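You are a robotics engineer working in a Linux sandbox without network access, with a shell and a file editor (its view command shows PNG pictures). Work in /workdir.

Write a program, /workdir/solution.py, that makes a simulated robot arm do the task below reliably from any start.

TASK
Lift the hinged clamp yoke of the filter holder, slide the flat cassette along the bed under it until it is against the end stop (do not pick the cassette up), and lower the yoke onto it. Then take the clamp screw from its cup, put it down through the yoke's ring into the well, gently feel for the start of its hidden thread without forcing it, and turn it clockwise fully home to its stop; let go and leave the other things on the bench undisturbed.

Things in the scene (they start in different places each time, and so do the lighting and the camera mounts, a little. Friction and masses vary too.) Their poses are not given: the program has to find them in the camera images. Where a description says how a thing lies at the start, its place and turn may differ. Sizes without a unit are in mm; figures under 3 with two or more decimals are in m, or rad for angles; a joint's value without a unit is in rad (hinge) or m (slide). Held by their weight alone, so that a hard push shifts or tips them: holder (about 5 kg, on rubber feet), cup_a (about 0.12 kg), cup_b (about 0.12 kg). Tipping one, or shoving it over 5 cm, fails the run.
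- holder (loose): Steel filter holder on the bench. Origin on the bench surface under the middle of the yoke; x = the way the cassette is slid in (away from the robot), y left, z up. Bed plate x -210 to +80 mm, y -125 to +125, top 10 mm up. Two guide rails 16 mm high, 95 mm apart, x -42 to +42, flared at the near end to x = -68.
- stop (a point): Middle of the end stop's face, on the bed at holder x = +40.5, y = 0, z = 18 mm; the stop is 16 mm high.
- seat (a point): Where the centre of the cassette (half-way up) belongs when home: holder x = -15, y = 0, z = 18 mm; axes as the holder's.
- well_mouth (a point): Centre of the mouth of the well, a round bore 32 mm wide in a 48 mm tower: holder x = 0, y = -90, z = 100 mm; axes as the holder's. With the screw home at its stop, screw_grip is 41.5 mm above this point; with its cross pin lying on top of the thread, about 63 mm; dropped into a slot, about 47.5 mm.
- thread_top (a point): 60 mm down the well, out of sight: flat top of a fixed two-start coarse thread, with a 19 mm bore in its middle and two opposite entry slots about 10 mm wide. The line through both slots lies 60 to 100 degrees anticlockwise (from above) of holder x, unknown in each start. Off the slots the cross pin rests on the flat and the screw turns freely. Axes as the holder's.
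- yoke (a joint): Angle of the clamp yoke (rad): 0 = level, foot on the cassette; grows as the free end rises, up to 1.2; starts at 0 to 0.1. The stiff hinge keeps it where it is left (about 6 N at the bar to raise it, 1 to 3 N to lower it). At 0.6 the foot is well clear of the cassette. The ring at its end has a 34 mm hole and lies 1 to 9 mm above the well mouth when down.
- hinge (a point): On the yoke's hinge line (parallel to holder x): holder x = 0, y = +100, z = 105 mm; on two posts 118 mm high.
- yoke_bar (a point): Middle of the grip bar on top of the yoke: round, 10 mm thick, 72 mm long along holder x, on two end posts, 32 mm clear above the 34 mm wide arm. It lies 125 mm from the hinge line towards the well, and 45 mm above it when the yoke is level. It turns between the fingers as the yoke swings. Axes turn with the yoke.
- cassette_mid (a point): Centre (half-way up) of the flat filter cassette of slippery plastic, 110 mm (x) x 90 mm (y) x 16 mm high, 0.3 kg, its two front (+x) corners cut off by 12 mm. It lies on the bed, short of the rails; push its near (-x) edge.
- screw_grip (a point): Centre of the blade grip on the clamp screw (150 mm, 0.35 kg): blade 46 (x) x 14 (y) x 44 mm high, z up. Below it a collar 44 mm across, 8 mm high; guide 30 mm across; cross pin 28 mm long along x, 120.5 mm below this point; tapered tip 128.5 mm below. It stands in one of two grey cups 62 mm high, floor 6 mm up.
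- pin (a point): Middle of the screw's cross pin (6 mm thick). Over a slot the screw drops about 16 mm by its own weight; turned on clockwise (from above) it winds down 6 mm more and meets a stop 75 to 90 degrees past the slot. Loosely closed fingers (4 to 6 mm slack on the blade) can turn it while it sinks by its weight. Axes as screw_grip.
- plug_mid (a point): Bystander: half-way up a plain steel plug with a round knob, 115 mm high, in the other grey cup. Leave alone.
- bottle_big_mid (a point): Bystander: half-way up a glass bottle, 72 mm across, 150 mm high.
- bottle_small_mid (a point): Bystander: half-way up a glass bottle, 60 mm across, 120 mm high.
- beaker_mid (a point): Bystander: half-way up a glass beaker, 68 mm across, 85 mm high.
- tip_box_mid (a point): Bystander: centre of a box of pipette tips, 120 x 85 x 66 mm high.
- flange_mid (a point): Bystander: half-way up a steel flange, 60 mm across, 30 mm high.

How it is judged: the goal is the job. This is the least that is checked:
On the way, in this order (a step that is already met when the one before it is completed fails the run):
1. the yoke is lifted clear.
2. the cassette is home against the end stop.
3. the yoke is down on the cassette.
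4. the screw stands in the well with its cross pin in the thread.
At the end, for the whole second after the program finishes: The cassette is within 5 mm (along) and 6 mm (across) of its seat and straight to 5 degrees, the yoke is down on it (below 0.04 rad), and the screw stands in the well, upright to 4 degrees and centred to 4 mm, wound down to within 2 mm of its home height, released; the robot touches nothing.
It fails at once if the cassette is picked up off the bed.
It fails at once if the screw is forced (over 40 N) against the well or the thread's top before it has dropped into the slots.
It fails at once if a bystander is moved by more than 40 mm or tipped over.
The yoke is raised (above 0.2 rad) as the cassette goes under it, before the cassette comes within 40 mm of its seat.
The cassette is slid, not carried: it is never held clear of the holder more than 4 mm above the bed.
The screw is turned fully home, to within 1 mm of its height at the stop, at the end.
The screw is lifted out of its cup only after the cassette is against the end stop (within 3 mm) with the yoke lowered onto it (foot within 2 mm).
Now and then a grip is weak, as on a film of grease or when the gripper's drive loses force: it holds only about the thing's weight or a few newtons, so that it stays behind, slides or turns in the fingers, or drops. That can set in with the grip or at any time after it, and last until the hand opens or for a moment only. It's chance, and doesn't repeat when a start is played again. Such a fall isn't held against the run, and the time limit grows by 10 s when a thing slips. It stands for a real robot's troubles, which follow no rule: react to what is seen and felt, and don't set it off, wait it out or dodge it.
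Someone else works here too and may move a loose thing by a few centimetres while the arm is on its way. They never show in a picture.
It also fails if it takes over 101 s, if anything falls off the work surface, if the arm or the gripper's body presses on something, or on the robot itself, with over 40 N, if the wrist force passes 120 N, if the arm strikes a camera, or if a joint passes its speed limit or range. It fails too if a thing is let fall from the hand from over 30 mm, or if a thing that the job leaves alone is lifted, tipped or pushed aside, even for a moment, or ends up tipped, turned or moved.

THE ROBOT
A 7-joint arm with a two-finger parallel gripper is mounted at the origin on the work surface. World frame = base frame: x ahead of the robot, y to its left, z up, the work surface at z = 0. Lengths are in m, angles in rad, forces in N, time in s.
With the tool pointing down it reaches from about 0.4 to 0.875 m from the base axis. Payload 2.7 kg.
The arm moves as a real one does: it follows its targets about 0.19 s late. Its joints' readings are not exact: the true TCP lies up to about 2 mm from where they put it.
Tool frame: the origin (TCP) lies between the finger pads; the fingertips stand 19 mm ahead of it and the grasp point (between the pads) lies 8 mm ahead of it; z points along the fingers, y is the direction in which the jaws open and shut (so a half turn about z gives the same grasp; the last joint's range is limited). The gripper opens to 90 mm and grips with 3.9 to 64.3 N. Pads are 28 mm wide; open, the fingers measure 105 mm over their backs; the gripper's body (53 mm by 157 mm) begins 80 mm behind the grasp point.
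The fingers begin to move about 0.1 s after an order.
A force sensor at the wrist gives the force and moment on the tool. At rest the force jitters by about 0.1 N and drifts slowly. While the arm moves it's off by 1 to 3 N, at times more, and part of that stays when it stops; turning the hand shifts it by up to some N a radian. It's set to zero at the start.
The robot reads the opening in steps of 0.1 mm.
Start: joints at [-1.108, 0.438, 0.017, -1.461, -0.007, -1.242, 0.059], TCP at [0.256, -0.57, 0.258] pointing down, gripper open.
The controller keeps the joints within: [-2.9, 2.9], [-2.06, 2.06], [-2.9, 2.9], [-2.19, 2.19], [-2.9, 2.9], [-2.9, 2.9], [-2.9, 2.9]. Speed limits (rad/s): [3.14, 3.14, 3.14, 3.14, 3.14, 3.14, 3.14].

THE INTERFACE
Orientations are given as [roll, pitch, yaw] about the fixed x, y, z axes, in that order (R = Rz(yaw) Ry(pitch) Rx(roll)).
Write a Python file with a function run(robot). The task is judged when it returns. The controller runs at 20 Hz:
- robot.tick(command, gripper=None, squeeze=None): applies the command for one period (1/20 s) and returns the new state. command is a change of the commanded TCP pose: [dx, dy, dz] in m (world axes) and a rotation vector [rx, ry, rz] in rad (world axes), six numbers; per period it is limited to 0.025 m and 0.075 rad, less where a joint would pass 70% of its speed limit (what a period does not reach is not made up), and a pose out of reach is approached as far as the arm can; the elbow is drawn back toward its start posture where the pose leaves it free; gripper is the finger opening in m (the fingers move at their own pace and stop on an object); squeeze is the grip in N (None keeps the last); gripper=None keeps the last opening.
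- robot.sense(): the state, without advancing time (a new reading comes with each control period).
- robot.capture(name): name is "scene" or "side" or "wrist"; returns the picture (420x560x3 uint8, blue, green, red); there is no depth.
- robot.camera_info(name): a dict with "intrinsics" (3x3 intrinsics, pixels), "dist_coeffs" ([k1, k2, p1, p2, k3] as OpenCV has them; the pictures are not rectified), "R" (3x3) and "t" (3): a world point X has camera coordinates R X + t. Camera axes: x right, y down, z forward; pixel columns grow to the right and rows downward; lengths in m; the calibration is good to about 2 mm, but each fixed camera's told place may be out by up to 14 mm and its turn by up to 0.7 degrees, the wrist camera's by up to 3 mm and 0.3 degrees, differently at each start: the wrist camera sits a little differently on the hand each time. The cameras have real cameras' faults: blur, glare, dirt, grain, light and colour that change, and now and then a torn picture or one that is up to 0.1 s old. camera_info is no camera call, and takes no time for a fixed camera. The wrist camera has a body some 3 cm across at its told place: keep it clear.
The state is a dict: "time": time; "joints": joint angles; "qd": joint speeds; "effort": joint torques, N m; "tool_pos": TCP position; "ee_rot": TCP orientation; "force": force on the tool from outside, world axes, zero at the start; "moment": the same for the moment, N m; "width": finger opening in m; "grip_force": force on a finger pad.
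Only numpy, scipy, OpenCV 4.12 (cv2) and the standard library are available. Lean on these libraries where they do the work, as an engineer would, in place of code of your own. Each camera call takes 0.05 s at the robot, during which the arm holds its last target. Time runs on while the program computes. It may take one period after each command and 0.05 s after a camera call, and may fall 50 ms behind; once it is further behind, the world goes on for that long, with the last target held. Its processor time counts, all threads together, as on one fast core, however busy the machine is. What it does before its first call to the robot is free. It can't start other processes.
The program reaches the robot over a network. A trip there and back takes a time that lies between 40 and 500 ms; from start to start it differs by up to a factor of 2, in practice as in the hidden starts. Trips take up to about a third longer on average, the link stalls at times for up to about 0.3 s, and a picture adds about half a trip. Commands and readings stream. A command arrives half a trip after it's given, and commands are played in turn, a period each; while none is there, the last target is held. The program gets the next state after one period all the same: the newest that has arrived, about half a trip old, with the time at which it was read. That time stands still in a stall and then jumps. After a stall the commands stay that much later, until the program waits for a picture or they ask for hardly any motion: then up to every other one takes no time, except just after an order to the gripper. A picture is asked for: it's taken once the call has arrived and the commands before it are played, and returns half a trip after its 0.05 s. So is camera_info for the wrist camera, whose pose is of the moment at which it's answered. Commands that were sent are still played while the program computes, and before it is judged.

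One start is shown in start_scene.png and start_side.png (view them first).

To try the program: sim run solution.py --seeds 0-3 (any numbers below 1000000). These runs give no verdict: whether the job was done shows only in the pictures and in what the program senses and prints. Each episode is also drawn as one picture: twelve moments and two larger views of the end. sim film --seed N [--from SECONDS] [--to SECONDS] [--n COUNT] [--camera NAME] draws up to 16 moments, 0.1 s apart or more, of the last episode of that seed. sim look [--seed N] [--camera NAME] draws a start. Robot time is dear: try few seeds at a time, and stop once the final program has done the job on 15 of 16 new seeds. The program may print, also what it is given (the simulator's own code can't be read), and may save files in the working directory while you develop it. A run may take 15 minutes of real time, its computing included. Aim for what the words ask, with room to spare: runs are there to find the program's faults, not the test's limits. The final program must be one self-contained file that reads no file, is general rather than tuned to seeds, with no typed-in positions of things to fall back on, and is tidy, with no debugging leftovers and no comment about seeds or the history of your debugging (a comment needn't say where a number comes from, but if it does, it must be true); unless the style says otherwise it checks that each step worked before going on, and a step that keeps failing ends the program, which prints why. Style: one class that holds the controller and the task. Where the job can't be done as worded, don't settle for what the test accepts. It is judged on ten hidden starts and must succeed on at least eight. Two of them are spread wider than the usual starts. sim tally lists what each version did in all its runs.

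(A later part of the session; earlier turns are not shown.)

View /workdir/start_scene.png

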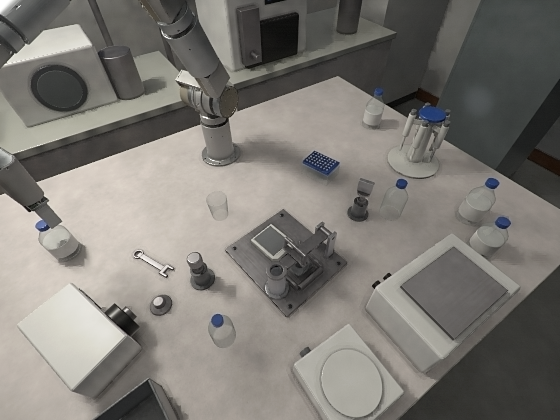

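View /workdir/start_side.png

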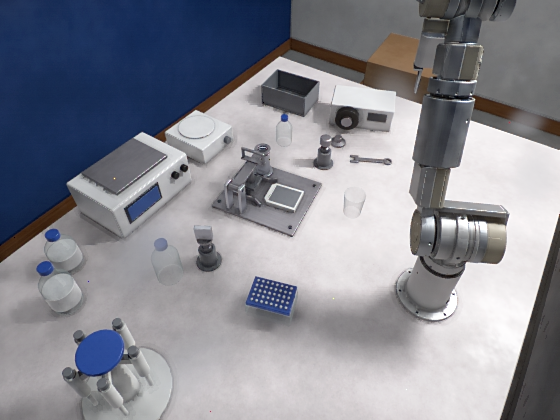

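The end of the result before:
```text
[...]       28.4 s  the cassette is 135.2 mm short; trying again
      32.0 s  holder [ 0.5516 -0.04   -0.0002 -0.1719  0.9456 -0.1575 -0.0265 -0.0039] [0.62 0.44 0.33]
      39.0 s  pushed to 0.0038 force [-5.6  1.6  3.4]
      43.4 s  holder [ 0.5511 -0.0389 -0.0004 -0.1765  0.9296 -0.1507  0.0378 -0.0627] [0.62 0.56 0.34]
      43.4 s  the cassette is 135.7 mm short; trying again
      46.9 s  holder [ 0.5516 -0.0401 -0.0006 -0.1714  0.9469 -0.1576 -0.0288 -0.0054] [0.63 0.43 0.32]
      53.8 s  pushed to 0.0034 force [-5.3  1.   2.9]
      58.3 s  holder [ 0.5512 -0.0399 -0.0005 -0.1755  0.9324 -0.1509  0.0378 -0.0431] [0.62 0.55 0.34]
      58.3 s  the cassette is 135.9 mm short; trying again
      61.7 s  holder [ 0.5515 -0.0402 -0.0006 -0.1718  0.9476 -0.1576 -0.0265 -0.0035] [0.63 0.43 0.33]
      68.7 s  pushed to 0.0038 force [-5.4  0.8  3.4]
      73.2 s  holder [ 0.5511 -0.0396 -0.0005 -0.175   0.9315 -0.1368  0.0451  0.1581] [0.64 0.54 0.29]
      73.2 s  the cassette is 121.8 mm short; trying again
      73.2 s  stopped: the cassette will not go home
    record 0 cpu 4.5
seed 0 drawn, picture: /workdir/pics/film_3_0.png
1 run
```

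```bash
cd /workdir && export OPENBLAS_NUM_THREADS=1; python3 dev/rv.py 0 2 3 4 5 6 7; python3 dev/rv.py 0 t 8.2 12.3;  python3 dev/rv.py 0 t 22.3 24.3
```

View /workdir/pics/a.png

```text
8.22 cmd [547.2 -58.7 181.4] -9.9 err [-0.6 -0.9 11.2] F [-0.6 -0.   0.2] M [0.   0.01 0.01] w 36.0 g 0.0 q4 -1.75 q7 0.14
8.26 cmd [547.2 -58.7 177.9] -9.9 err [-0.3 -0.5 14.4] F [-0.3 -0.2  0.2] M [0.   0.02 0.01] w 36.0 g 0.0 q4 -1.75 q7 0.14
8.32 cmd [547.2 -58.7 174.4] -9.9 err [ 0.5  0.1 17. ] F [-0.9 -0.1  0.4] M [0.   0.03 0.01] w 36.0 g 0.0 q4 -1.75 q7 0.14
8.37 cmd [547.2 -58.7 171. ] -9.9 err [ 1.5  0.6 19.2] F [-0.9 -0.6  0.1] M [-0.    0.03  0.  ] w 36.0 g 0.0 q4 -1.75 q7 0.14
8.42 cmd [547.2 -58.7 168.1] -9.9 err [ 2.9  0.9 20.6] F [-0.8 -0.   0.6] M [0.01 0.02 0.01] w 36.0 g 0.0 q4 -1.75 q7 0.14
8.47 cmd [547.2 -58.7 165.9] -9.9 err [ 3.7  1.1 20.4] F [-0.5 -0.2  0.4] M [ 0.   -0.01  0.  ] w 36.0 g 0.0 q4 -1.75 q7 0.14
8.51 cmd [547.2 -58.7 164.7] -9.9 err [ 3.5  1.2 18.9] F [-0.4  0.7  0.1] M [ 0.02  0.01 -0.  ] w 36.0 g 0.0 q4 -1.76 q7 0.14
8.56 cmd [547.2 -58.7 164.3] -9.9 err [ 2.8  1.3 15.6] F [-0.7 -0.1  0.1] M [0.02 0.03 0.01] w 36.0 g 0.0 q4 -1.76 q7 0.14
8.62 cmd [547.2 -58.7 164.2] -9.9 err [ 1.9  1.4 11.3] F [-0.7 -0.8 -0.5] M [-0.    0.03  0.  ] w 36.0 g 0.0 q4 -1.77 q7 0.14
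8.66 cmd [547.2 -58.7 164.2] -9.9 err [1.4 1.4 8.5] F [-0.9 -0.7 -0.6] M [ 0.    0.04 -0.  ] w 36.0 g 0.0 q4 -1.77 q7 0.14
8.72 cmd [547.2 -58.7 164.2] -9.9 err [0.9 1.4 5.3] F [-0.6 -0.2  0.1] M [-0.    0.02  0.01] w 36.0 g 0.0 q4 -1.77 q7 0.14
8.77 cmd [547.2 -58.7 164.2] -9.9 err [0.7 1.4 3.3] F [-0.2 -0.  -0.6] M [0.   0.01 0.  ] w 36.0 g 0.0 q4 -1.78 q7 0.13
8.82 cmd [547.2 -58.7 164.2] -9.9 err [0.5 1.5 2. ] F [-0.8  0.2 -0.6] M [ 0.01  0.04 -0.  ] w 36.0 g 0.0 q4 -1.78 q7 0.13
8.87 cmd [547.2 -58.7 164.2] -9.9 err [0.5 1.4 1.2] F [-0.8  0.1 -0.4] M [0.01 0.02 0.  ] w 36.0 g 0.0 q4 -1.78 q7 0.13
8.91 cmd [547.2 -58.7 164.2] -9.9 err [0.5 1.4 0.8] F [-0.7 -0.1 -0.1] M [0.   0.02 0.02] w 36.0 g 0.0 q4 -1.78 q7 0.13
8.96 cmd [547.2 -58.7 164.2] -9.9 err [0.5 1.4 0.5] F [-0.7 -0.1 -0. ] M [0.01 0.02 0.01] w 36.0 g 0.0 q4 -1.78 q7 0.13
9.01 cmd [547.2 -58.7 164.2] -9.9 err [0.5 1.4 0.4] F [-0.8 -0.1  0. ] M [0.   0.02 0.01] w 35.9 g 0.0 q4 -1.78 q7 0.13
9.07 cmd [547.2 -58.7 164.2] -9.9 err [0.5 1.5 0.3] F [-0.9 -0.2 -0.1] M [-0.    0.02  0.  ] w 31.9 g 0.0 q4 -1.78 q7 0.13
9.12 cmd [547.2 -58.7 164.2] -9.9 err [0.4 1.5 0.2] F [-0.9 -0.3 -0.1] M [0.   0.03 0.01] w 26.7 g 0.0 q4 -1.78 q7 0.13
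9.16 cmd [547.2 -58.7 164.2] -9.9 err [0.3 1.5 0.2] F [-0.7 -0.1  0. ] M [0.01 0.03 0.01] w 22.0 g 0.0 q4 -1.78 q7 0.13
9.21 cmd [547.2 -58.7 164.2] -9.9 err [0.3 1.5 0.1] F [-0.9 -0.3 -0. ] M [-0.01  0.03  0.  ] w 16.1 g 0.0 q4 -1.78 q7 0.13
9.28 cmd [547.2 -58.7 164.2] -9.9 err [-0.2 -1.1  0.2] F [-0.  -2.9  0.9] M [-0.4  -0.18  0.06] w 9.5 g 25.1 q4 -1.78 q7 0.13
9.32 cmd [547.2 -58.7 164.2] -9.9 err [-0.2 -1.1  0.2] F [-0.8 -4.4  2.1] M [-0.88  0.05  0.03] w 9.4 g 25.0 q4 -1.78 q7 0.13
9.37 cmd [547.2 -58.7 164.2] -9.9 err [-0.2 -1.   0.1] F [-0.5 -5.5  2.2] M [-1.15  0.01  0.03] w 9.4 g 25.0 q4 -1.78 q7 0.13
9.42 cmd [547.3 -58.5 164.8] -9.9 err [-0.2 -1.3 -0.5] F [ 0.2 -4.5  2.3] M [-0.9  -0.14  0.02] w 9.4 g 25.0 q4 -1.78 q7 0.13
9.45 cmd [547.3 -58.  166.1] -9.9 err [-0.3 -1.7 -1.7] F [ 0.5 -5.1  2.7] M [-1.02 -0.21  0.01] w 9.4 g 25.0 q4 -1.78 q7 0.13
9.45 cmd [547.5 -57.3 167.9] -9.9 err [-0.5 -2.5 -3.6] F [ 0.5 -5.1  2.7] M [-1.02 -0.21  0.01] w 9.4 g 25.0 q4 -1.78 q7 0.13
9.56 cmd [547.7 -56.2 170.3] -9.9 err [-0.7 -3.6 -6. ] F [ 0.6 -4.6  3.6] M [-0.94 -0.2  -0.  ] w 9.4 g 25.0 q4 -1.78 q7 0.13
9.62 cmd [547.9 -54.7 173.3] -9.9 err [-0.9 -5.1 -9. ] F [ 1.3 -5.6  2.8] M [-1.14 -0.37  0.01] w 9.4 g 25.0 q4 -1.78 q7 0.13
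9.68 cmd [548.2 -52.9 176.9] -9.9 err [ -1.3  -6.9 -12.5] F [ 2.4 -6.3  1.4] M [-1.22 -0.61  0.01] w 9.4 g 25.0 q4 -1.78 q7 0.13
9.70 cmd [548.6 -50.9 180.3] -9.9 err [ -1.6  -8.9 -16. ] F [ 3.  -6.6  0.6] M [-1.29 -0.72  0.01] w 9.4 g 25.0 q4 -1.78 q7 0.13
9.76 cmd [548.9 -48.8 183.8] -9.9 err [ -2.  -10.9 -19.4] F [ 4.2 -8.3 -1.4] M [-1.62 -0.97 -0.  ] w 9.4 g 25.0 q4 -1.78 q7 0.13
9.82 cmd [549.3 -46.7 187.1] -9.9 err [ -2.3 -13.  -22.6] F [ 3.2 -9.7 -1.6] M [-1.96 -0.72 -0.01] w 9.4 g 25.0 q4 -1.78 q7 0.13
9.86 cmd [549.7 -44.4 190.4] -9.9 err [ -2.7 -15.  -25.5] F [  3.6 -10.6  -1.6] M [-2.14 -0.91  0.01] w 9.4 g 25.0 q4 -1.78 q7 0.13
9.92 cmd [550.1 -42.  193.6] -9.9 err [ -3.1 -16.8 -27.5] F [  4.  -12.5  -1.1] M [-2.6  -0.96  0.03] w 9.4 g 25.0 q4 -1.77 q7 0.13
9.97 cmd [550.5 -39.6 196.8] -9.9 err [ -3.3 -18.3 -28.8] F [  3.3 -13.1  -1.8] M [-2.74 -0.91  0.06] w 9.4 g 25.0 q4 -1.77 q7 0.13
10.01 cmd [551.  -37.1 200. ] -9.9 err [ -3.6 -19.8 -29.8] F [  3.2 -13.2  -1.7] M [-2.83 -0.88  0.1 ] w 9.5 g 25.0 q4 -1.77 q7 0.14
10.07 cmd [551.4 -34.5 203. ] -9.9 err [ -3.7 -20.6 -29.3] F [  3.4 -13.4  -0.6] M [-2.91 -0.79  0.1 ] w 9.5 g 25.0 q4 -1.76 q7 0.14
10.11 cmd [551.9 -31.9 206. ] -9.9 err [ -4.  -21.8 -29.6] F [  3.  -14.1   0.5] M [-2.98 -0.72  0.1 ] w 9.5 g 25.0 q4 -1.76 q7 0.14
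10.15 cmd [552.4 -29.1 208.9] -9.9 err [ -4.1 -23.  -29.8] F [  3.  -13.8   0.5] M [-3.05 -0.66  0.1 ] w 9.5 g 25.0 q4 -1.76 q7 0.15
10.22 cmd [552.9 -26.3 211.8] -9.9 err [ -4.1 -22.8 -27.6] F [  1.7 -14.5   1.5] M [-3.11 -0.57  0.11] w 9.5 g 25.0 q4 -1.75 q7 0.15
10.28 cmd [553.4 -23.4 214.6] -9.9 err [ -4.3 -23.6 -27.2] F [  1.7 -15.1   1.9] M [-3.09 -0.54  0.11] w 9.5 g 25.0 q4 -1.75 q7 0.16
10.32 cmd [553.9 -20.4 217.3] -9.9 err [ -4.5 -24.7 -27.2] F [  1.9 -14.7   2.3] M [-3.07 -0.5   0.13] w 9.5 g 25.0 q4 -1.74 q7 0.16
10.36 cmd [554.4 -17.3 220. ] -9.9 err [ -4.6 -25.9 -27.2] F [  1.7 -14.7   2.6] M [-3.03 -0.48  0.13] w 9.5 g 25.0 q4 -1.74 q7 0.16
10.39 cmd [555.  -14.2 222.5] -9.9 err [ -4.9 -27.5 -27.7] F [  1.6 -13.7   2.1] M [-2.99 -0.45  0.14] w 9.5 g 25.0 q4 -1.74 q7 0.17
10.46 cmd [555.6 -10.9 224.9] -9.9 err [ -4.9 -27.4 -26.1] F [  1.7 -13.2   2.3] M [-2.91 -0.43  0.14] w 9.5 g 25.0 q4 -1.73 q7 0.17
10.52 cmd [556.1  -7.6 227.2] -9.9 err [ -5.  -27.8 -25. ] F [  1.4 -13.2   3. ] M [-2.82 -0.4   0.16] w 9.5 g 25.0 q4 -1.72 q7 0.18
10.57 cmd [556.7  -4.2 229.5] -9.9 err [ -5.2 -28.6 -24.3] F [  1.4 -13.1   3.2] M [-2.74 -0.4   0.16] w 9.5 g 25.0 q4 -1.72 q7 0.18
10.62 cmd [557.3  -0.7 231.6] -9.9 err [ -5.3 -29.4 -23.7] F [  1.6 -12.6   3.1] M [-2.63 -0.38  0.17] w 9.5 g 25.0 q4 -1.72 q7 0.19
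10.67 cmd [558.    2.9 233.6] -9.9 err [ -5.4 -30.2 -23. ] F [  1.9 -12.2   3.6] M [-2.54 -0.38  0.18] w 9.5 g 25.0 q4 -1.71 q7 0.20
10.69 cmd [558.6   6.5 235.4] -9.9 err [ -5.8 -32.4 -23.5] F [  1.8 -11.7   3.6] M [-2.52 -0.38  0.19] w 9.5 g 25.0 q4 -1.71 q7 0.20
10.77 cmd [559.2  10.2 237.2] -9.9 err [ -5.7 -31.9 -21.5] F [  0.7 -11.2   3.4] M [-2.4  -0.34  0.2 ] w 9.5 g 25.0 q4 -1.70 q7 0.21
10.81 cmd [559.9  13.9 238.8] -9.9 err [ -5.9 -33.2 -21.1] F [  0.9 -11.3   3.6] M [-2.37 -0.34  0.22] w 9.5 g 25.0 q4 -1.70 q7 0.21
10.86 cmd [560.6  17.7 240.3] -9.9 err [ -6.1 -34.  -20.3] F [  0.8 -10.8   3.7] M [-2.31 -0.31  0.23] w 9.5 g 25.0 q4 -1.70 q7 0.22
10.91 cmd [561.2  21.6 241.7] -9.9 err [ -6.2 -34.9 -19.4] F [  1.3 -11.4   4.3] M [-2.42 -0.25  0.23] w 9.5 g 25.0 q4 -1.69 q7 0.23
10.97 cmd [561.9  25.4 242.9] -9.9 err [ -6.2 -34.8 -18. ] F [  0.3 -11.6   6.4] M [-2.57 -0.09  0.25] w 9.5 g 25.0 q4 -1.69 q7 0.23
11.02 cmd [562.4  28.4 243.9] -9.9 err [ -6.1 -34.4 -16.8] F [ -0.4 -11.9   6.8] M [-2.52  0.05  0.24] w 9.5 g 25.0 q4 -1.68 q7 0.24
11.07 cmd [562.7  30.1 244.6] -9.9 err [ -5.8 -32.6 -15.4] F [ -1.  -11.8   7.9] M [-2.56  0.18  0.24] w 9.5 g 25.0 q4 -1.68 q7 0.25
11.12 cmd [562.7  30.1 244.6] -9.9 err [ -5.1 -28.4 -13.3] F [ -2.  -11.7   8.8] M [-2.51  0.29  0.22] w 9.5 g 25.0 q4 -1.67 q7 0.25
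11.17 cmd [562.7  30.1 244.6] -9.9 err [ -4.6 -25.1 -11.9] F [ -2.4 -10.9   8.7] M [-2.43  0.3   0.22] w 9.5 g 25.0 q4 -1.67 q7 0.26
11.22 cmd [562.7  30.1 244.6] -9.9 err [ -3.9 -21.3 -10.3] F [ -2.7 -10.4   9. ] M [-2.38  0.4   0.23] w 9.5 g 25.0 q4 -1.67 q7 0.27
11.27 cmd [562.7  30.1 244.6] -9.9 err [ -3.2 -17.5  -8.9] F [ -2.7 -10.2  10.3] M [-2.27  0.45  0.22] w 9.5 g 25.0 q4 -1.66 q7 0.27
11.30 cmd [562.7  30.1 244.6] -9.9 err [ -2.8 -15.2  -8.1] F [ -2.6 -10.1   9.2] M [-2.15  0.43  0.21] w 9.5 g 25.0 q4 -1.66 q7 0.28
11.37 cmd [562.7  30.1 244.6] -9.9 err [ -2.2 -11.7  -7. ] F [-2.2 -8.9  8.4] M [-1.99  0.35  0.19] w 9.5 g 25.0 q4 -1.66 q7 0.28
11.42 cmd [562.7  30.1 244.6] -9.9 err [ -1.9 -10.   -6.5] F [-1.4 -8.7  6.9] M [-1.87  0.24  0.18] w 9.5 g 25.0 q4 -1.66 q7 0.28
11.47 cmd [562.7  30.1 244.6] -9.9 err [-1.7 -8.8 -6.2] F [-1.  -7.9  6. ] M [-1.75  0.12  0.18] w 9.5 g 25.0 q4 -1.66 q7 0.29
11.52 cmd [562.7  30.1 244.6] -9.9 err [-1.5 -8.  -5.9] F [-0.9 -8.2  6.6] M [-1.85  0.13  0.17] w 9.5 g 25.0 q4 -1.66 q7 0.29
11.56 cmd [562.7  30.1 244.6] -9.9 err [-1.5 -7.2 -6. ] F [-0.4 -3.5  1.9] M [-0.74 -0.06  0.05] w 10.8 g 1.8 q4 -1.65 q7 0.29
11.61 cmd [562.7  30.1 244.6] -9.9 err [-1.6 -5.5 -6. ] F [-0.7 -0.4  0.4] M [-0.02 -0.01  0.01] w 15.1 g 0.0 q4 -1.65 q7 0.29
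11.65 cmd [562.7  30.1 244.6] -9.9 err [-1.8 -3.9 -6.1] F [-0.4 -0.   0.2] M [ 0.01 -0.01  0.01] w 19.6 g 0.0 q4 -1.65 q7 0.29
11.72 cmd [562.7  30.1 244.6] -9.9 err [-1.8 -1.8 -5.7] F [-0.6 -0.2 -0. ] M [0.01 0.   0.01] w 27.2 g 0.0 q4 -1.65 q7 0.29
11.77 cmd [562.7  30.1 244.6] -9.9 err [-1.3 -0.7 -5.2] F [-0.7 -0.3 -0.1] M [0.01 0.02 0.  ] w 32.7 g 0.0 q4 -1.65 q7 0.29
11.82 cmd [562.7  30.1 244.6] -9.9 err [-0.9  0.1 -4.5] F [-0.5 -0.2 -0.3] M [0.01 0.01 0.01] w 34.8 g 0.0 q4 -1.65 q7 0.29
11.88 cmd [562.7  30.1 244.6] -9.9 err [-0.5  0.6 -3.5] F [-0.6 -0.3 -0.3] M [-0.    0.01  0.01] w 35.7 g 0.0 q4 -1.65 q7 0.29
11.92 cmd [562.7  30.1 244.6] -9.9 err [-0.3  0.9 -2.8] F [-0.  -0.1  0. ] M [0.   0.01 0.  ] w 35.9 g 0.0 q4 -1.65 q7 0.29
11.97 cmd [562.7  30.1 244.6] -9.9 err [-0.1  1.2 -2.1] F [-0.3 -0.  -0.3] M [0.01 0.   0.01] w 36.0 g 0.0 q4 -1.65 q7 0.29
12.00 cmd [562.7  30.1 244.8] -9.9 err [-0.   1.5 -1.9] F [-0.4 -0.2 -0.3] M [-0.01  0.01  0.01] w 36.0 g 0.0 q4 -1.65 q7 0.29
12.07 cmd [562.7  30.1 245.9] -9.9 err [ 0.1  1.9 -2.4] F [-0.3 -0.3 -0.3] M [-0.01  0.01  0.  ] w 36.0 g 0.0 q4 -1.65 q7 0.29
12.11 cmd [562.7  30.1 248.7] -9.9 err [ 0.2  2.2 -4.9] F [-0.4 -0.2 -0.1] M [-0.    0.02 -0.  ] w 36.0 g 0.0 q4 -1.65 q7 0.29
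12.17 cmd [562.7  30.1 253.7] -9.9 err [ 0.3  2.5 -9.7] F [-0.6 -0.2 -0.4] M [-0.01  0.01  0.01] w 36.0 g 0.0 q4 -1.65 q7 0.29
12.22 cmd [562.7  30.1 261.2] -9.9 err [  0.3   2.9 -17. ] F [-0.7 -0.  -0.2] M [ 0.    0.01 -0.01] w 36.0 g 0.0 q4 -1.65 q7 0.29
12.26 cmd [562.6  30.  270.8] -9.9 err [  0.4   3.2 -26.5] F [-0.6  0.2 -0.3] M [0.   0.02 0.01] w 36.0 g 0.0 q4 -1.65 q7 0.29
22.37 cmd [464.3 -22.2  34.4] 158.5 err [-2.4 -0.2 -0.3] F [-1.3 -0.3  0.8] M [0.02 0.29 0.01] w 0.4 g 0.7 q4 -2.09 q7 -2.77
22.40 cmd [464.6 -22.3  34.4] 158.5 err [-2.5 -0.1 -0.3] F [-1.4 -0.5  0.7] M [0.02 0.29 0.01] w 0.4 g 0.7 q4 -2.09 q7 -2.77
22.47 cmd [464.9 -22.4  34.4] 158.5 err [-2.5  0.  -0.3] F [-1.4 -0.6  0.6] M [0.   0.29 0.  ] w 0.4 g 0.7 q4 -2.08 q7 -2.77
22.51 cmd [465.3 -22.4  34.4] 158.5 err [-2.7  0.1 -0.3] F [-1.3 -0.5  0.8] M [0.   0.3  0.02] w 0.4 g 0.7 q4 -2.08 q7 -2.77
22.56 cmd [465.6 -22.5  34.4] 158.5 err [-2.9  0.2 -0.3] F [-1.3 -0.8  0.7] M [0.02 0.3  0.01] w 0.4 g 0.7 q4 -2.08 q7 -2.77
22.62 cmd [466.  -22.5  34.4] 158.5 err [-3.   0.3 -0.3] F [-1.5 -0.7  0.8] M [0.03 0.32 0.01] w 0.4 g 0.8 q4 -2.08 q7 -2.77
22.66 cmd [466.3 -22.6  34.4] 158.5 err [-3.1  0.4 -0.3] F [-1.4 -0.6  0.7] M [0.04 0.31 0.01] w 0.4 g 0.8 q4 -2.08 q7 -2.77
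22.72 cmd [466.7 -22.7  34.4] 158.5 err [-3.   0.4 -0.3] F [-1.2 -0.7  0.6] M [0.05 0.28 0.01] w 0.4 g 0.7 q4 -2.08 q7 -2.77
22.77 cmd [467.  -22.7  34.4] 158.5 err [-3.   0.5 -0.3] F [-1.3 -0.6  0.7] M [0.05 0.3  0.01] w 0.4 g 0.8 q4 -2.08 q7 -2.77
22.79 cmd [467.4 -22.8  34.4] 158.5 err [-3.2  0.5 -0.3] F [-1.2 -0.5  0.5] M [0.06 0.3  0.01] w 0.4 g 0.8 q4 -2.08 q7 -2.77
22.87 cmd [467.7 -22.9  34.4] 158.5 err [-3.   0.5 -0.4] F [-1.  -0.1  0.7] M [0.07 0.3  0.02] w 0.4 g 0.8 q4 -2.08 q7 -2.78
22.90 cmd [468.  -22.9  34.4] 158.5 err [-3.2  0.5 -0.4] F [-1.3 -0.3  0.7] M [0.07 0.29 0.02] w 0.4 g 0.8 q4 -2.08 q7 -2.78
22.95 cmd [468.4 -23.   34.4] 158.5 err [-3.1  0.6 -0.3] F [-1.4 -0.3  0.7] M [0.06 0.29 0.01] w 0.4 g 0.8 q4 -2.08 q7 -2.78
23.02 cmd [468.7 -23.   34.4] 158.5 err [-3.   0.5 -0.4] F [-1.4 -0.6  0.9] M [0.06 0.3  0.02] w 0.4 g 0.8 q4 -2.08 q7 -2.78
23.04 cmd [469.1 -23.1  34.4] 158.5 err [-3.2  0.5 -0.3] F [-1.3 -0.7  0.9] M [0.06 0.3  0.02] w 0.4 g 0.8 q4 -2.08 q7 -2.78
23.12 cmd [469.4 -23.2  34.4] 158.5 err [-3.   0.5 -0.4] F [-1.3 -0.7  0.9] M [0.05 0.3  0.01] w 0.4 g 0.8 q4 -2.08 q7 -2.78
23.17 cmd [469.8 -23.2  34.4] 158.5 err [-3.   0.5 -0.4] F [-1.4 -0.6  0.6] M [0.06 0.3  0.02] w 0.4 g 0.8 q4 -2.07 q7 -2.78
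23.22 cmd [470.1 -23.3  34.4] 158.5 err [-3.   0.5 -0.4] F [-1.5 -0.5  0.8] M [0.06 0.31 0.02] w 0.4 g 0.8 q4 -2.07 q7 -2.78
23.27 cmd [470.5 -23.3  34.4] 158.5 err [-3.   0.4 -0.3] F [-1.5 -0.6  0.7] M [0.06 0.31 0.02] w 0.4 g 0.8 q4 -2.07 q7 -2.78
23.30 cmd [470.8 -23.4  34.4] 158.5 err [-3.1  0.5 -0.4] F [-1.6 -0.4  1.1] M [0.07 0.39 0.02] w 0.4 g 1.0 q4 -2.07 q7 -2.78
23.37 cmd [471.1 -23.5  34.4] 158.5 err [-3.5  0.5 -0.4] F [-2.6 -0.1  1.6] M [0.12 0.55 0.02] w 0.4 g 1.4 q4 -2.07 q7 -2.78
23.42 cmd [471.5 -23.5  34.4] 158.5 err [-3.8  0.5 -0.5] F [-3.4  0.1  1.8] M [0.17 0.68 0.02] w 0.4 g 1.7 q4 -2.07 q7 -2.78
23.47 cmd [471.8 -23.6  34.4] 158.5 err [-4.1  0.6 -0.6] F [-4.1  0.   2.1] M [0.2  0.84 0.03] w 0.4 g 2.1 q4 -2.07 q7 -2.78
23.52 cmd [472.2 -23.6  34.4] 158.5 err [-4.4  0.6 -0.6] F [-5.   0.6  2.6] M [0.24 1.01 0.03] w 0.4 g 2.6 q4 -2.07 q7 -2.78
23.57 cmd [472.5 -23.7  34.4] 158.5 err [-4.7  0.6 -0.7] F [-5.6  0.4  3.1] M [0.29 1.19 0.03] w 0.4 g 3.0 q4 -2.07 q7 -2.78
23.62 cmd [471.8 -23.6  34.4] 158.5 err [-4.   0.5 -0.8] F [-6.3  0.5  3.1] M [0.29 1.3  0.03] w 0.4 g 3.3 q4 -2.07 q7 -2.78
23.66 cmd [469.4 -23.1  34.4] 158.5 err [-1.5 -0.  -0.8] F [-6.8  0.5  3.6] M [0.31 1.38 0.04] w 0.4 g 3.5 q4 -2.07 q7 -2.78
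23.72 cmd [465.1 -22.4  34.4] 158.5 err [ 2.8 -0.8 -0.9] F [-7.5  0.7  4. ] M [0.33 1.5  0.04] w 0.4 g 3.8 q4 -2.07 q7 -2.78
23.77 cmd [460.2 -21.5  34.4] 158.5 err [ 7.7 -1.7 -1. ] F [-7.9  0.8  4.4] M [0.37 1.62 0.04] w 0.4 g 4.1 q4 -2.07 q7 -2.78
23.81 cmd [456.  -20.8  34.4] 158.5 err [12.  -2.4 -1. ] F [-8.3  0.9  4.6] M [0.39 1.7  0.04] w 0.4 g 4.3 q4 -2.07 q7 -2.78
23.87 cmd [453.5 -20.4  34.4] 158.5 err [14.5 -2.9 -1.1] F [-9.   1.   4.8] M [0.41 1.81 0.04] w 0.4 g 4.6 q4 -2.07 q7 -2.78
23.92 cmd [452.8 -20.2  34.4] 158.5 err [15.2 -3.1 -1.2] F [-9.3  0.9  4.8] M [0.43 1.92 0.05] w 0.4 g 4.9 q4 -2.07 q7 -2.78
23.96 cmd [452.8 -20.2  34.4] 158.5 err [15.2 -3.1 -1.2] F [-9.2  1.2  4.9] M [0.43 1.94 0.04] w 0.4 g 4.9 q4 -2.06 q7 -2.78
24.02 cmd [452.8 -20.2  34.7] 158.5 err [15.2 -3.1 -1.5] F [-9.6  1.2  4.7] M [0.44 1.93 0.04] w 0.4 g 4.9 q4 -2.06 q7 -2.78
24.06 cmd [452.6 -20.2  36.3] 158.5 err [15.4 -3.1 -3.1] F [-9.5  1.1  4.7] M [0.44 1.93 0.04] w 0.4 g 4.9 q4 -2.06 q7 -2.78
24.06 cmd [452.2 -20.2  40.1] 158.5 err [15.9 -3.1 -6.9] F [-9.5  1.1  4.7] M [0.44 1.93 0.04] w 0.4 g 4.9 q4 -2.06 q7 -2.78
24.06 cmd [451.3 -20.2  47. ] 158.5 err [ 16.7  -3.1 -13.8] F [-9.5  1.1  4.7] M [0.44 1.93 0.04] w 0.4 g 4.9 q4 -2.06 q7 -2.78
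24.06 cmd [450.1 -20.2  57.4] 158.5 err [ 17.9  -3.2 -24.3] F [-9.5  1.1  4.7] M [0.44 1.93 0.04] w 0.4 g 4.9 q4 -2.06 q7 -2.78
24.06 cmd [448.5 -20.1  71. ] 158.5 err [ 19.5  -3.2 -37.8] F [-9.5  1.1  4.7] M [0.44 1.93 0.04] w 0.4 g 4.9 q4 -2.06 q7 -2.78
```

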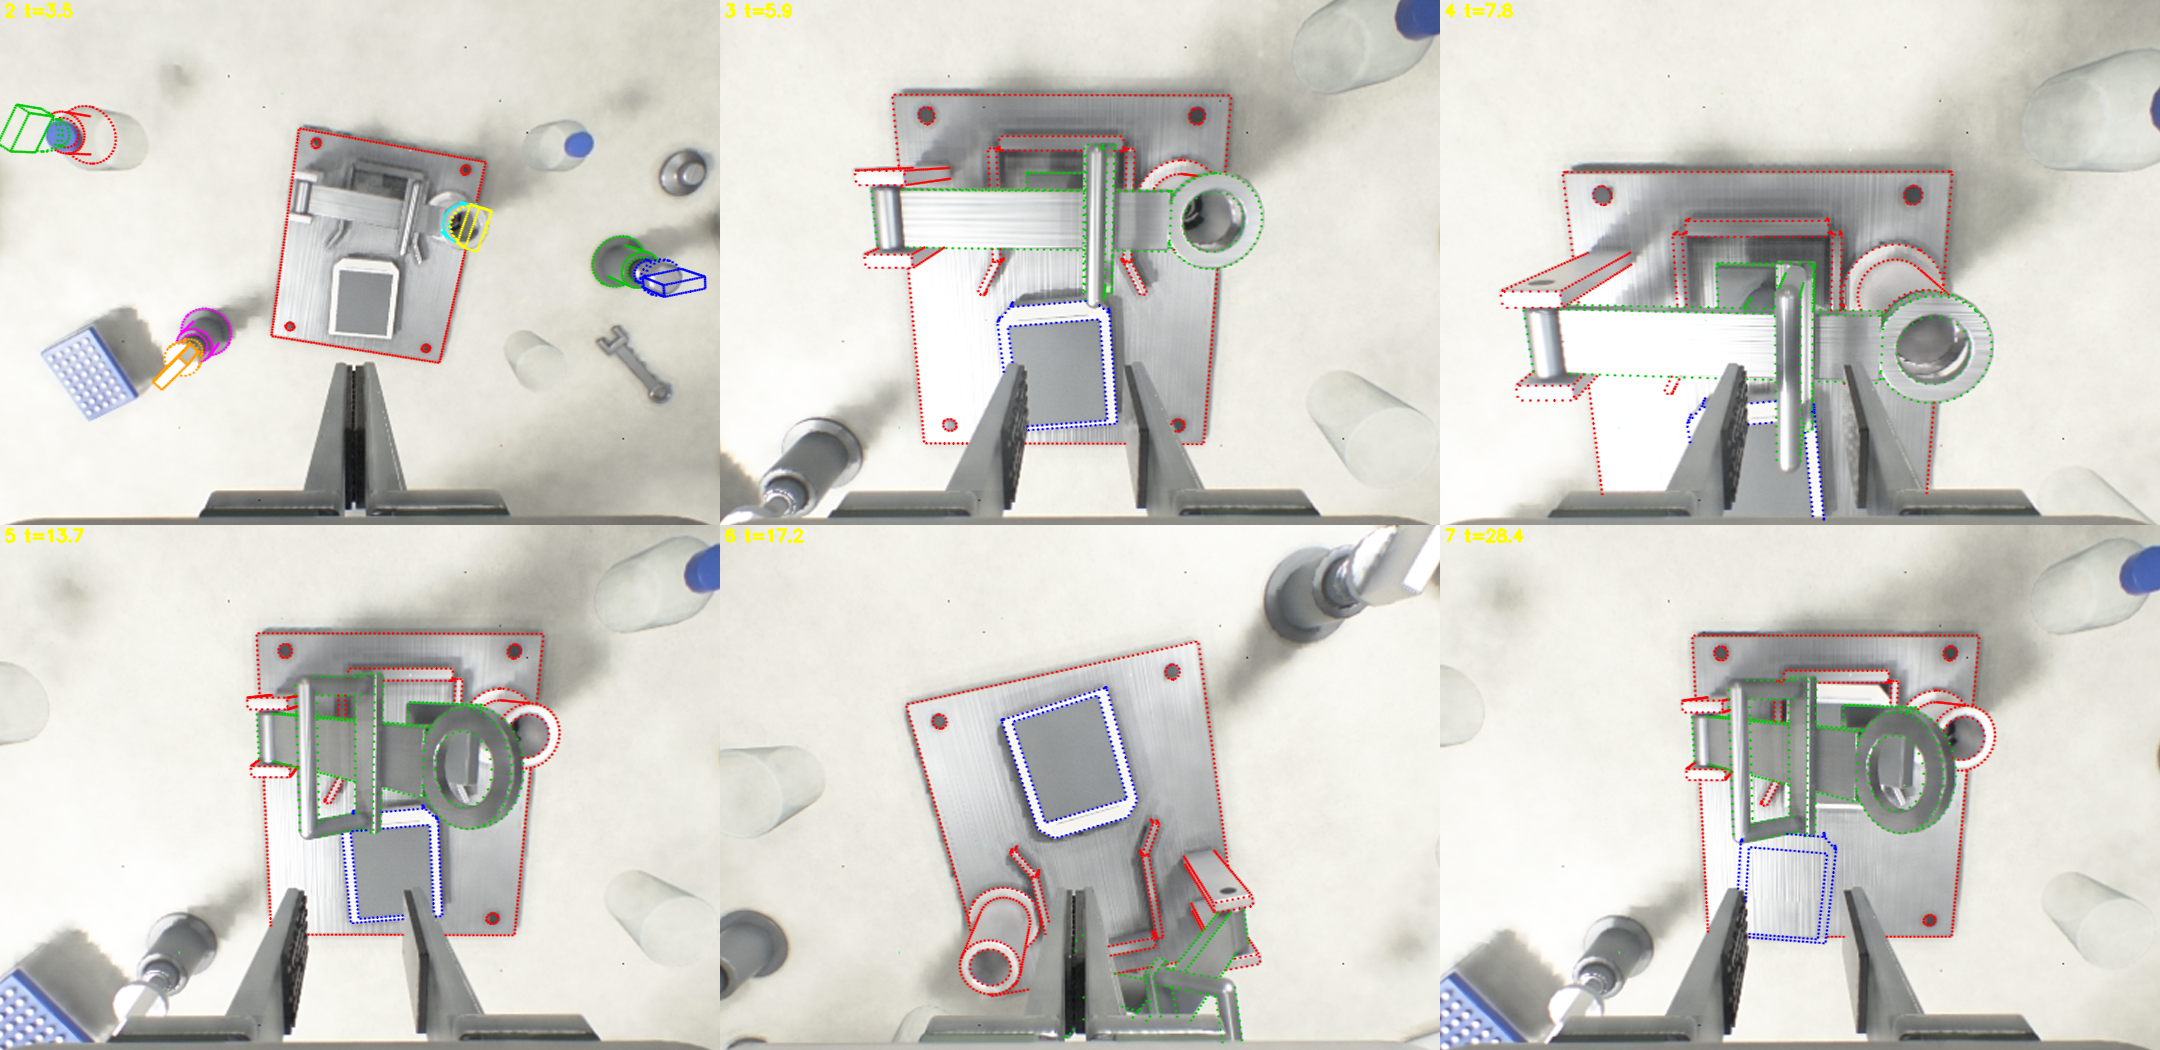

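```bash
cd /workdir && export OPENBLAS_NUM_THREADS=1; cat > dev/v7.py <<'E'
from rv import *
R=load(int(sys.argv[1])); L=R['log']; off=np.zeros(6)
class F(FilterClampTask):
    def __init__(s):pass
f=F()
for r in R['views'][2:]:
    t=r['state']['time']; i=max(k for k,l in enumerate(L) if l[2]['time']<t-1e-6)
    f.q=L[i][0]; row=[]
    for s in (L[i-3][2],L[i][2],r['state'],L[min(i+3,len(L)-1)][2]):
        f.state=s; row.append(((f.measured()-f.q+off)*1000).round(1))
    print(f'{t:.1f}',row[0][:3],row[1][:3],row[2],row[3][:3])
    f.state=r['state']; 
    if 'nosync' not in sys.argv: off+=f.measured()-f.q
E
python3 dev/v7.py 0; python3 dev/rv.py 0 t 6.2 8.3 2
```

```text
3.5 [-0.8  0.4  1.9] [-0.2 -0.7  1.3] [ 0.2 -1.6  1.1 -3.9 -2.3 -1.6] [ 0.1 -0.5  0.9]
5.9 [ 0.9 -0.3  2.7] [ 0.4 -0.3  1.7] [-0.4 -0.4  0.6 -0.1 -1.4 -0.5] [-0.8 -0.4  0.1]
7.8 [ 0.7 -2.3  2.2] [ 0.3 -3.5  1.7] [-0.2 -1.9  0.9 -2.3 -2.1 -0.1] [-0.4 -0.6  0.6]
13.7 [2.  1.2 1.2] [0.8 0.2 0.7] [ 0.3 -0.9  0.7 -0.  -2.2 -1.2] [ 0.1 -1.2  0.9]
17.2 [-1.  -0.5  1.2] [-0.4 -0.1  1.2] [-0.1 -0.3  1.2  0.5 -2.3 -0.3] [-0.1 -0.4  1.2]
28.4 [-1.  -0.6  1.7] [-0.4  0.4  0.9] [ 1.1 -0.1  0.5  1.5 -2.3 -0.4] [ 1.1 -0.1  0.5]
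32.0 [-0.6 -0.4  1.1] [-0.3 -0.4  1. ] [ 0.1 -0.4  0.9  2.  -1.9 -0.1] [ 0.2 -0.4  0.9]
43.4 [-1.  -1.   1.8] [-0.4  0.   1.1] [ 0.5  0.6  0.6  5.2 -1.5 -1.1] [ 0.9 -0.1  0.6]
46.9 [ 0.3 -0.4  0.7] [ 0.1 -0.4  0.9] [ 0.1 -0.4  1.   8.2 -1.6 -0.2] [ 0.1 -0.5  0.9]
58.3 [-1.1 -1.   1.8] [-0.3  0.2  1. ] [ 0.7  0.2  0.6  9.8 -1.1 -0.8] [ 1.  -0.2  0.6]
61.7 [ 0.1 -0.4  0.8] [ 0.1 -0.4  0.9] [ 0.1 -0.4  0.9 11.7 -0.7 -0.3] [ 0.1 -0.4  0.9]
73.2 [-0.8 -0.5  1.4] [-0.2  0.3  0.9] [ 0.9  0.1  0.5 13.   0.2 -0.7] [-0.2  0.3  0.9]
6.25 cmd [498.8 -42.5 257.4] -9.8 err [-2.7  0.8  1.7] F [-0.6  0.1 -0.2] M [ 0.    0.01 -0.  ] w 36.0 g 0.0 q4 -1.80 q7 0.17
6.35 cmd [505.9 -45.1 250.8] -9.8 err [-9.8  3.5  8. ] F [-0.6  0.1  0. ] M [0.01 0.02 0.01] w 36.0 g 0.0 q4 -1.80 q7 0.17
6.45 cmd [517.9 -49.5 239.7] -9.9 err [-21.6   7.5  17.8] F [-1.   0.2 -0.1] M [0.01 0.04 0.01] w 36.0 g 0.0 q4 -1.80 q7 0.17
6.53 cmd [531.2 -54.4 226.4] -9.9 err [-32.9  11.7  29.5] F [-1.5 -0.3  0. ] M [0.   0.06 0.01] w 36.0 g 0.0 q4 -1.80 q7 0.17
6.63 cmd [541.2 -58.1 212.2] -9.9 err [-35.3  13.4  38.3] F [-1.3  0.   0.4] M [-0.01  0.05  0.01] w 36.0 g 0.0 q4 -1.79 q7 0.16
6.75 cmd [545.8 -59.8 200.4] -9.9 err [-27.1  12.5  38.9] F [-0.8 -0.2  0.4] M [0.   0.04 0.01] w 36.0 g 0.0 q4 -1.77 q7 0.16
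6.83 cmd [546.7 -60.1 194.3] -9.9 err [-18.2  11.1  34.4] F [-0.2 -0.4  0.2] M [-0.01  0.    0.01] w 36.0 g 0.0 q4 -1.76 q7 0.15
6.94 cmd [546.7 -60.1 193.1] -9.9 err [-8.1  8.  21.2] F [-0.3 -0.1  0. ] M [-0.02 -0.01  0.  ] w 36.0 g 0.0 q4 -1.75 q7 0.15
7.05 cmd [546.7 -60.1 193.1] -9.9 err [-2.7  5.   9.6] F [-0.5 -0.5 -0.3] M [-0.01  0.    0.01] w 36.0 g 0.0 q4 -1.75 q7 0.15
7.16 cmd [546.7 -60.1 193.1] -9.9 err [0.1 2.5 3.9] F [-0.4  0.4  0.3] M [ 0.01 -0.    0.  ] w 36.0 g 0.0 q4 -1.75 q7 0.15
7.25 cmd [546.7 -60.1 193.1] -9.9 err [1.  0.7 2.3] F [-0.5  0.2 -0.7] M [0.01 0.01 0.  ] w 36.0 g 0.0 q4 -1.75 q7 0.14
7.33 cmd [546.7 -60.1 193.1] -9.9 err [ 1.2 -0.9  1.8] F [-0.5 -0.2 -0.4] M [ 0.    0.02 -0.  ] w 36.0 g 0.0 q4 -1.75 q7 0.14
7.45 cmd [546.7 -60.1 193.1] -9.9 err [ 0.9 -2.9  1.4] F [-0.5 -0.3 -0.3] M [-0.02  0.02  0.  ] w 36.0 g 0.0 q4 -1.75 q7 0.14
7.55 cmd [546.7 -60.1 193.1] -9.9 err [ 0.7 -3.2  1.1] F [-0.3 -0.1 -0.1] M [-0.    0.02  0.  ] w 36.0 g 0.0 q4 -1.75 q7 0.14
7.96 cmd [547.  -60.9 193.3] -9.9 err [-0.2  0.4 -0.2] F [-0.4  0.1 -0.2] M [0.01 0.01 0.  ] w 36.0 g 0.0 q4 -1.75 q7 0.14
8.05 cmd [547.2 -59.4 190.9] -9.9 err [-0.4 -0.9  2.1] F [-0.3  0.2 -0.2] M [0.01 0.01 0.01] w 36.0 g 0.0 q4 -1.75 q7 0.14
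8.17 cmd [547.2 -58.7 184.9] -9.9 err [-0.6 -1.3  8. ] F [-0.5  0.  -0. ] M [0.01 0.01 0.01] w 36.0 g 0.0 q4 -1.75 q7 0.14
8.26 cmd [547.2 -58.7 177.9] -9.9 err [-0.3 -0.5 14.4] F [-0.3 -0.2  0.2] M [0.   0.02 0.01] w 36.0 g 0.0 q4 -1.75 q7 0.14
```

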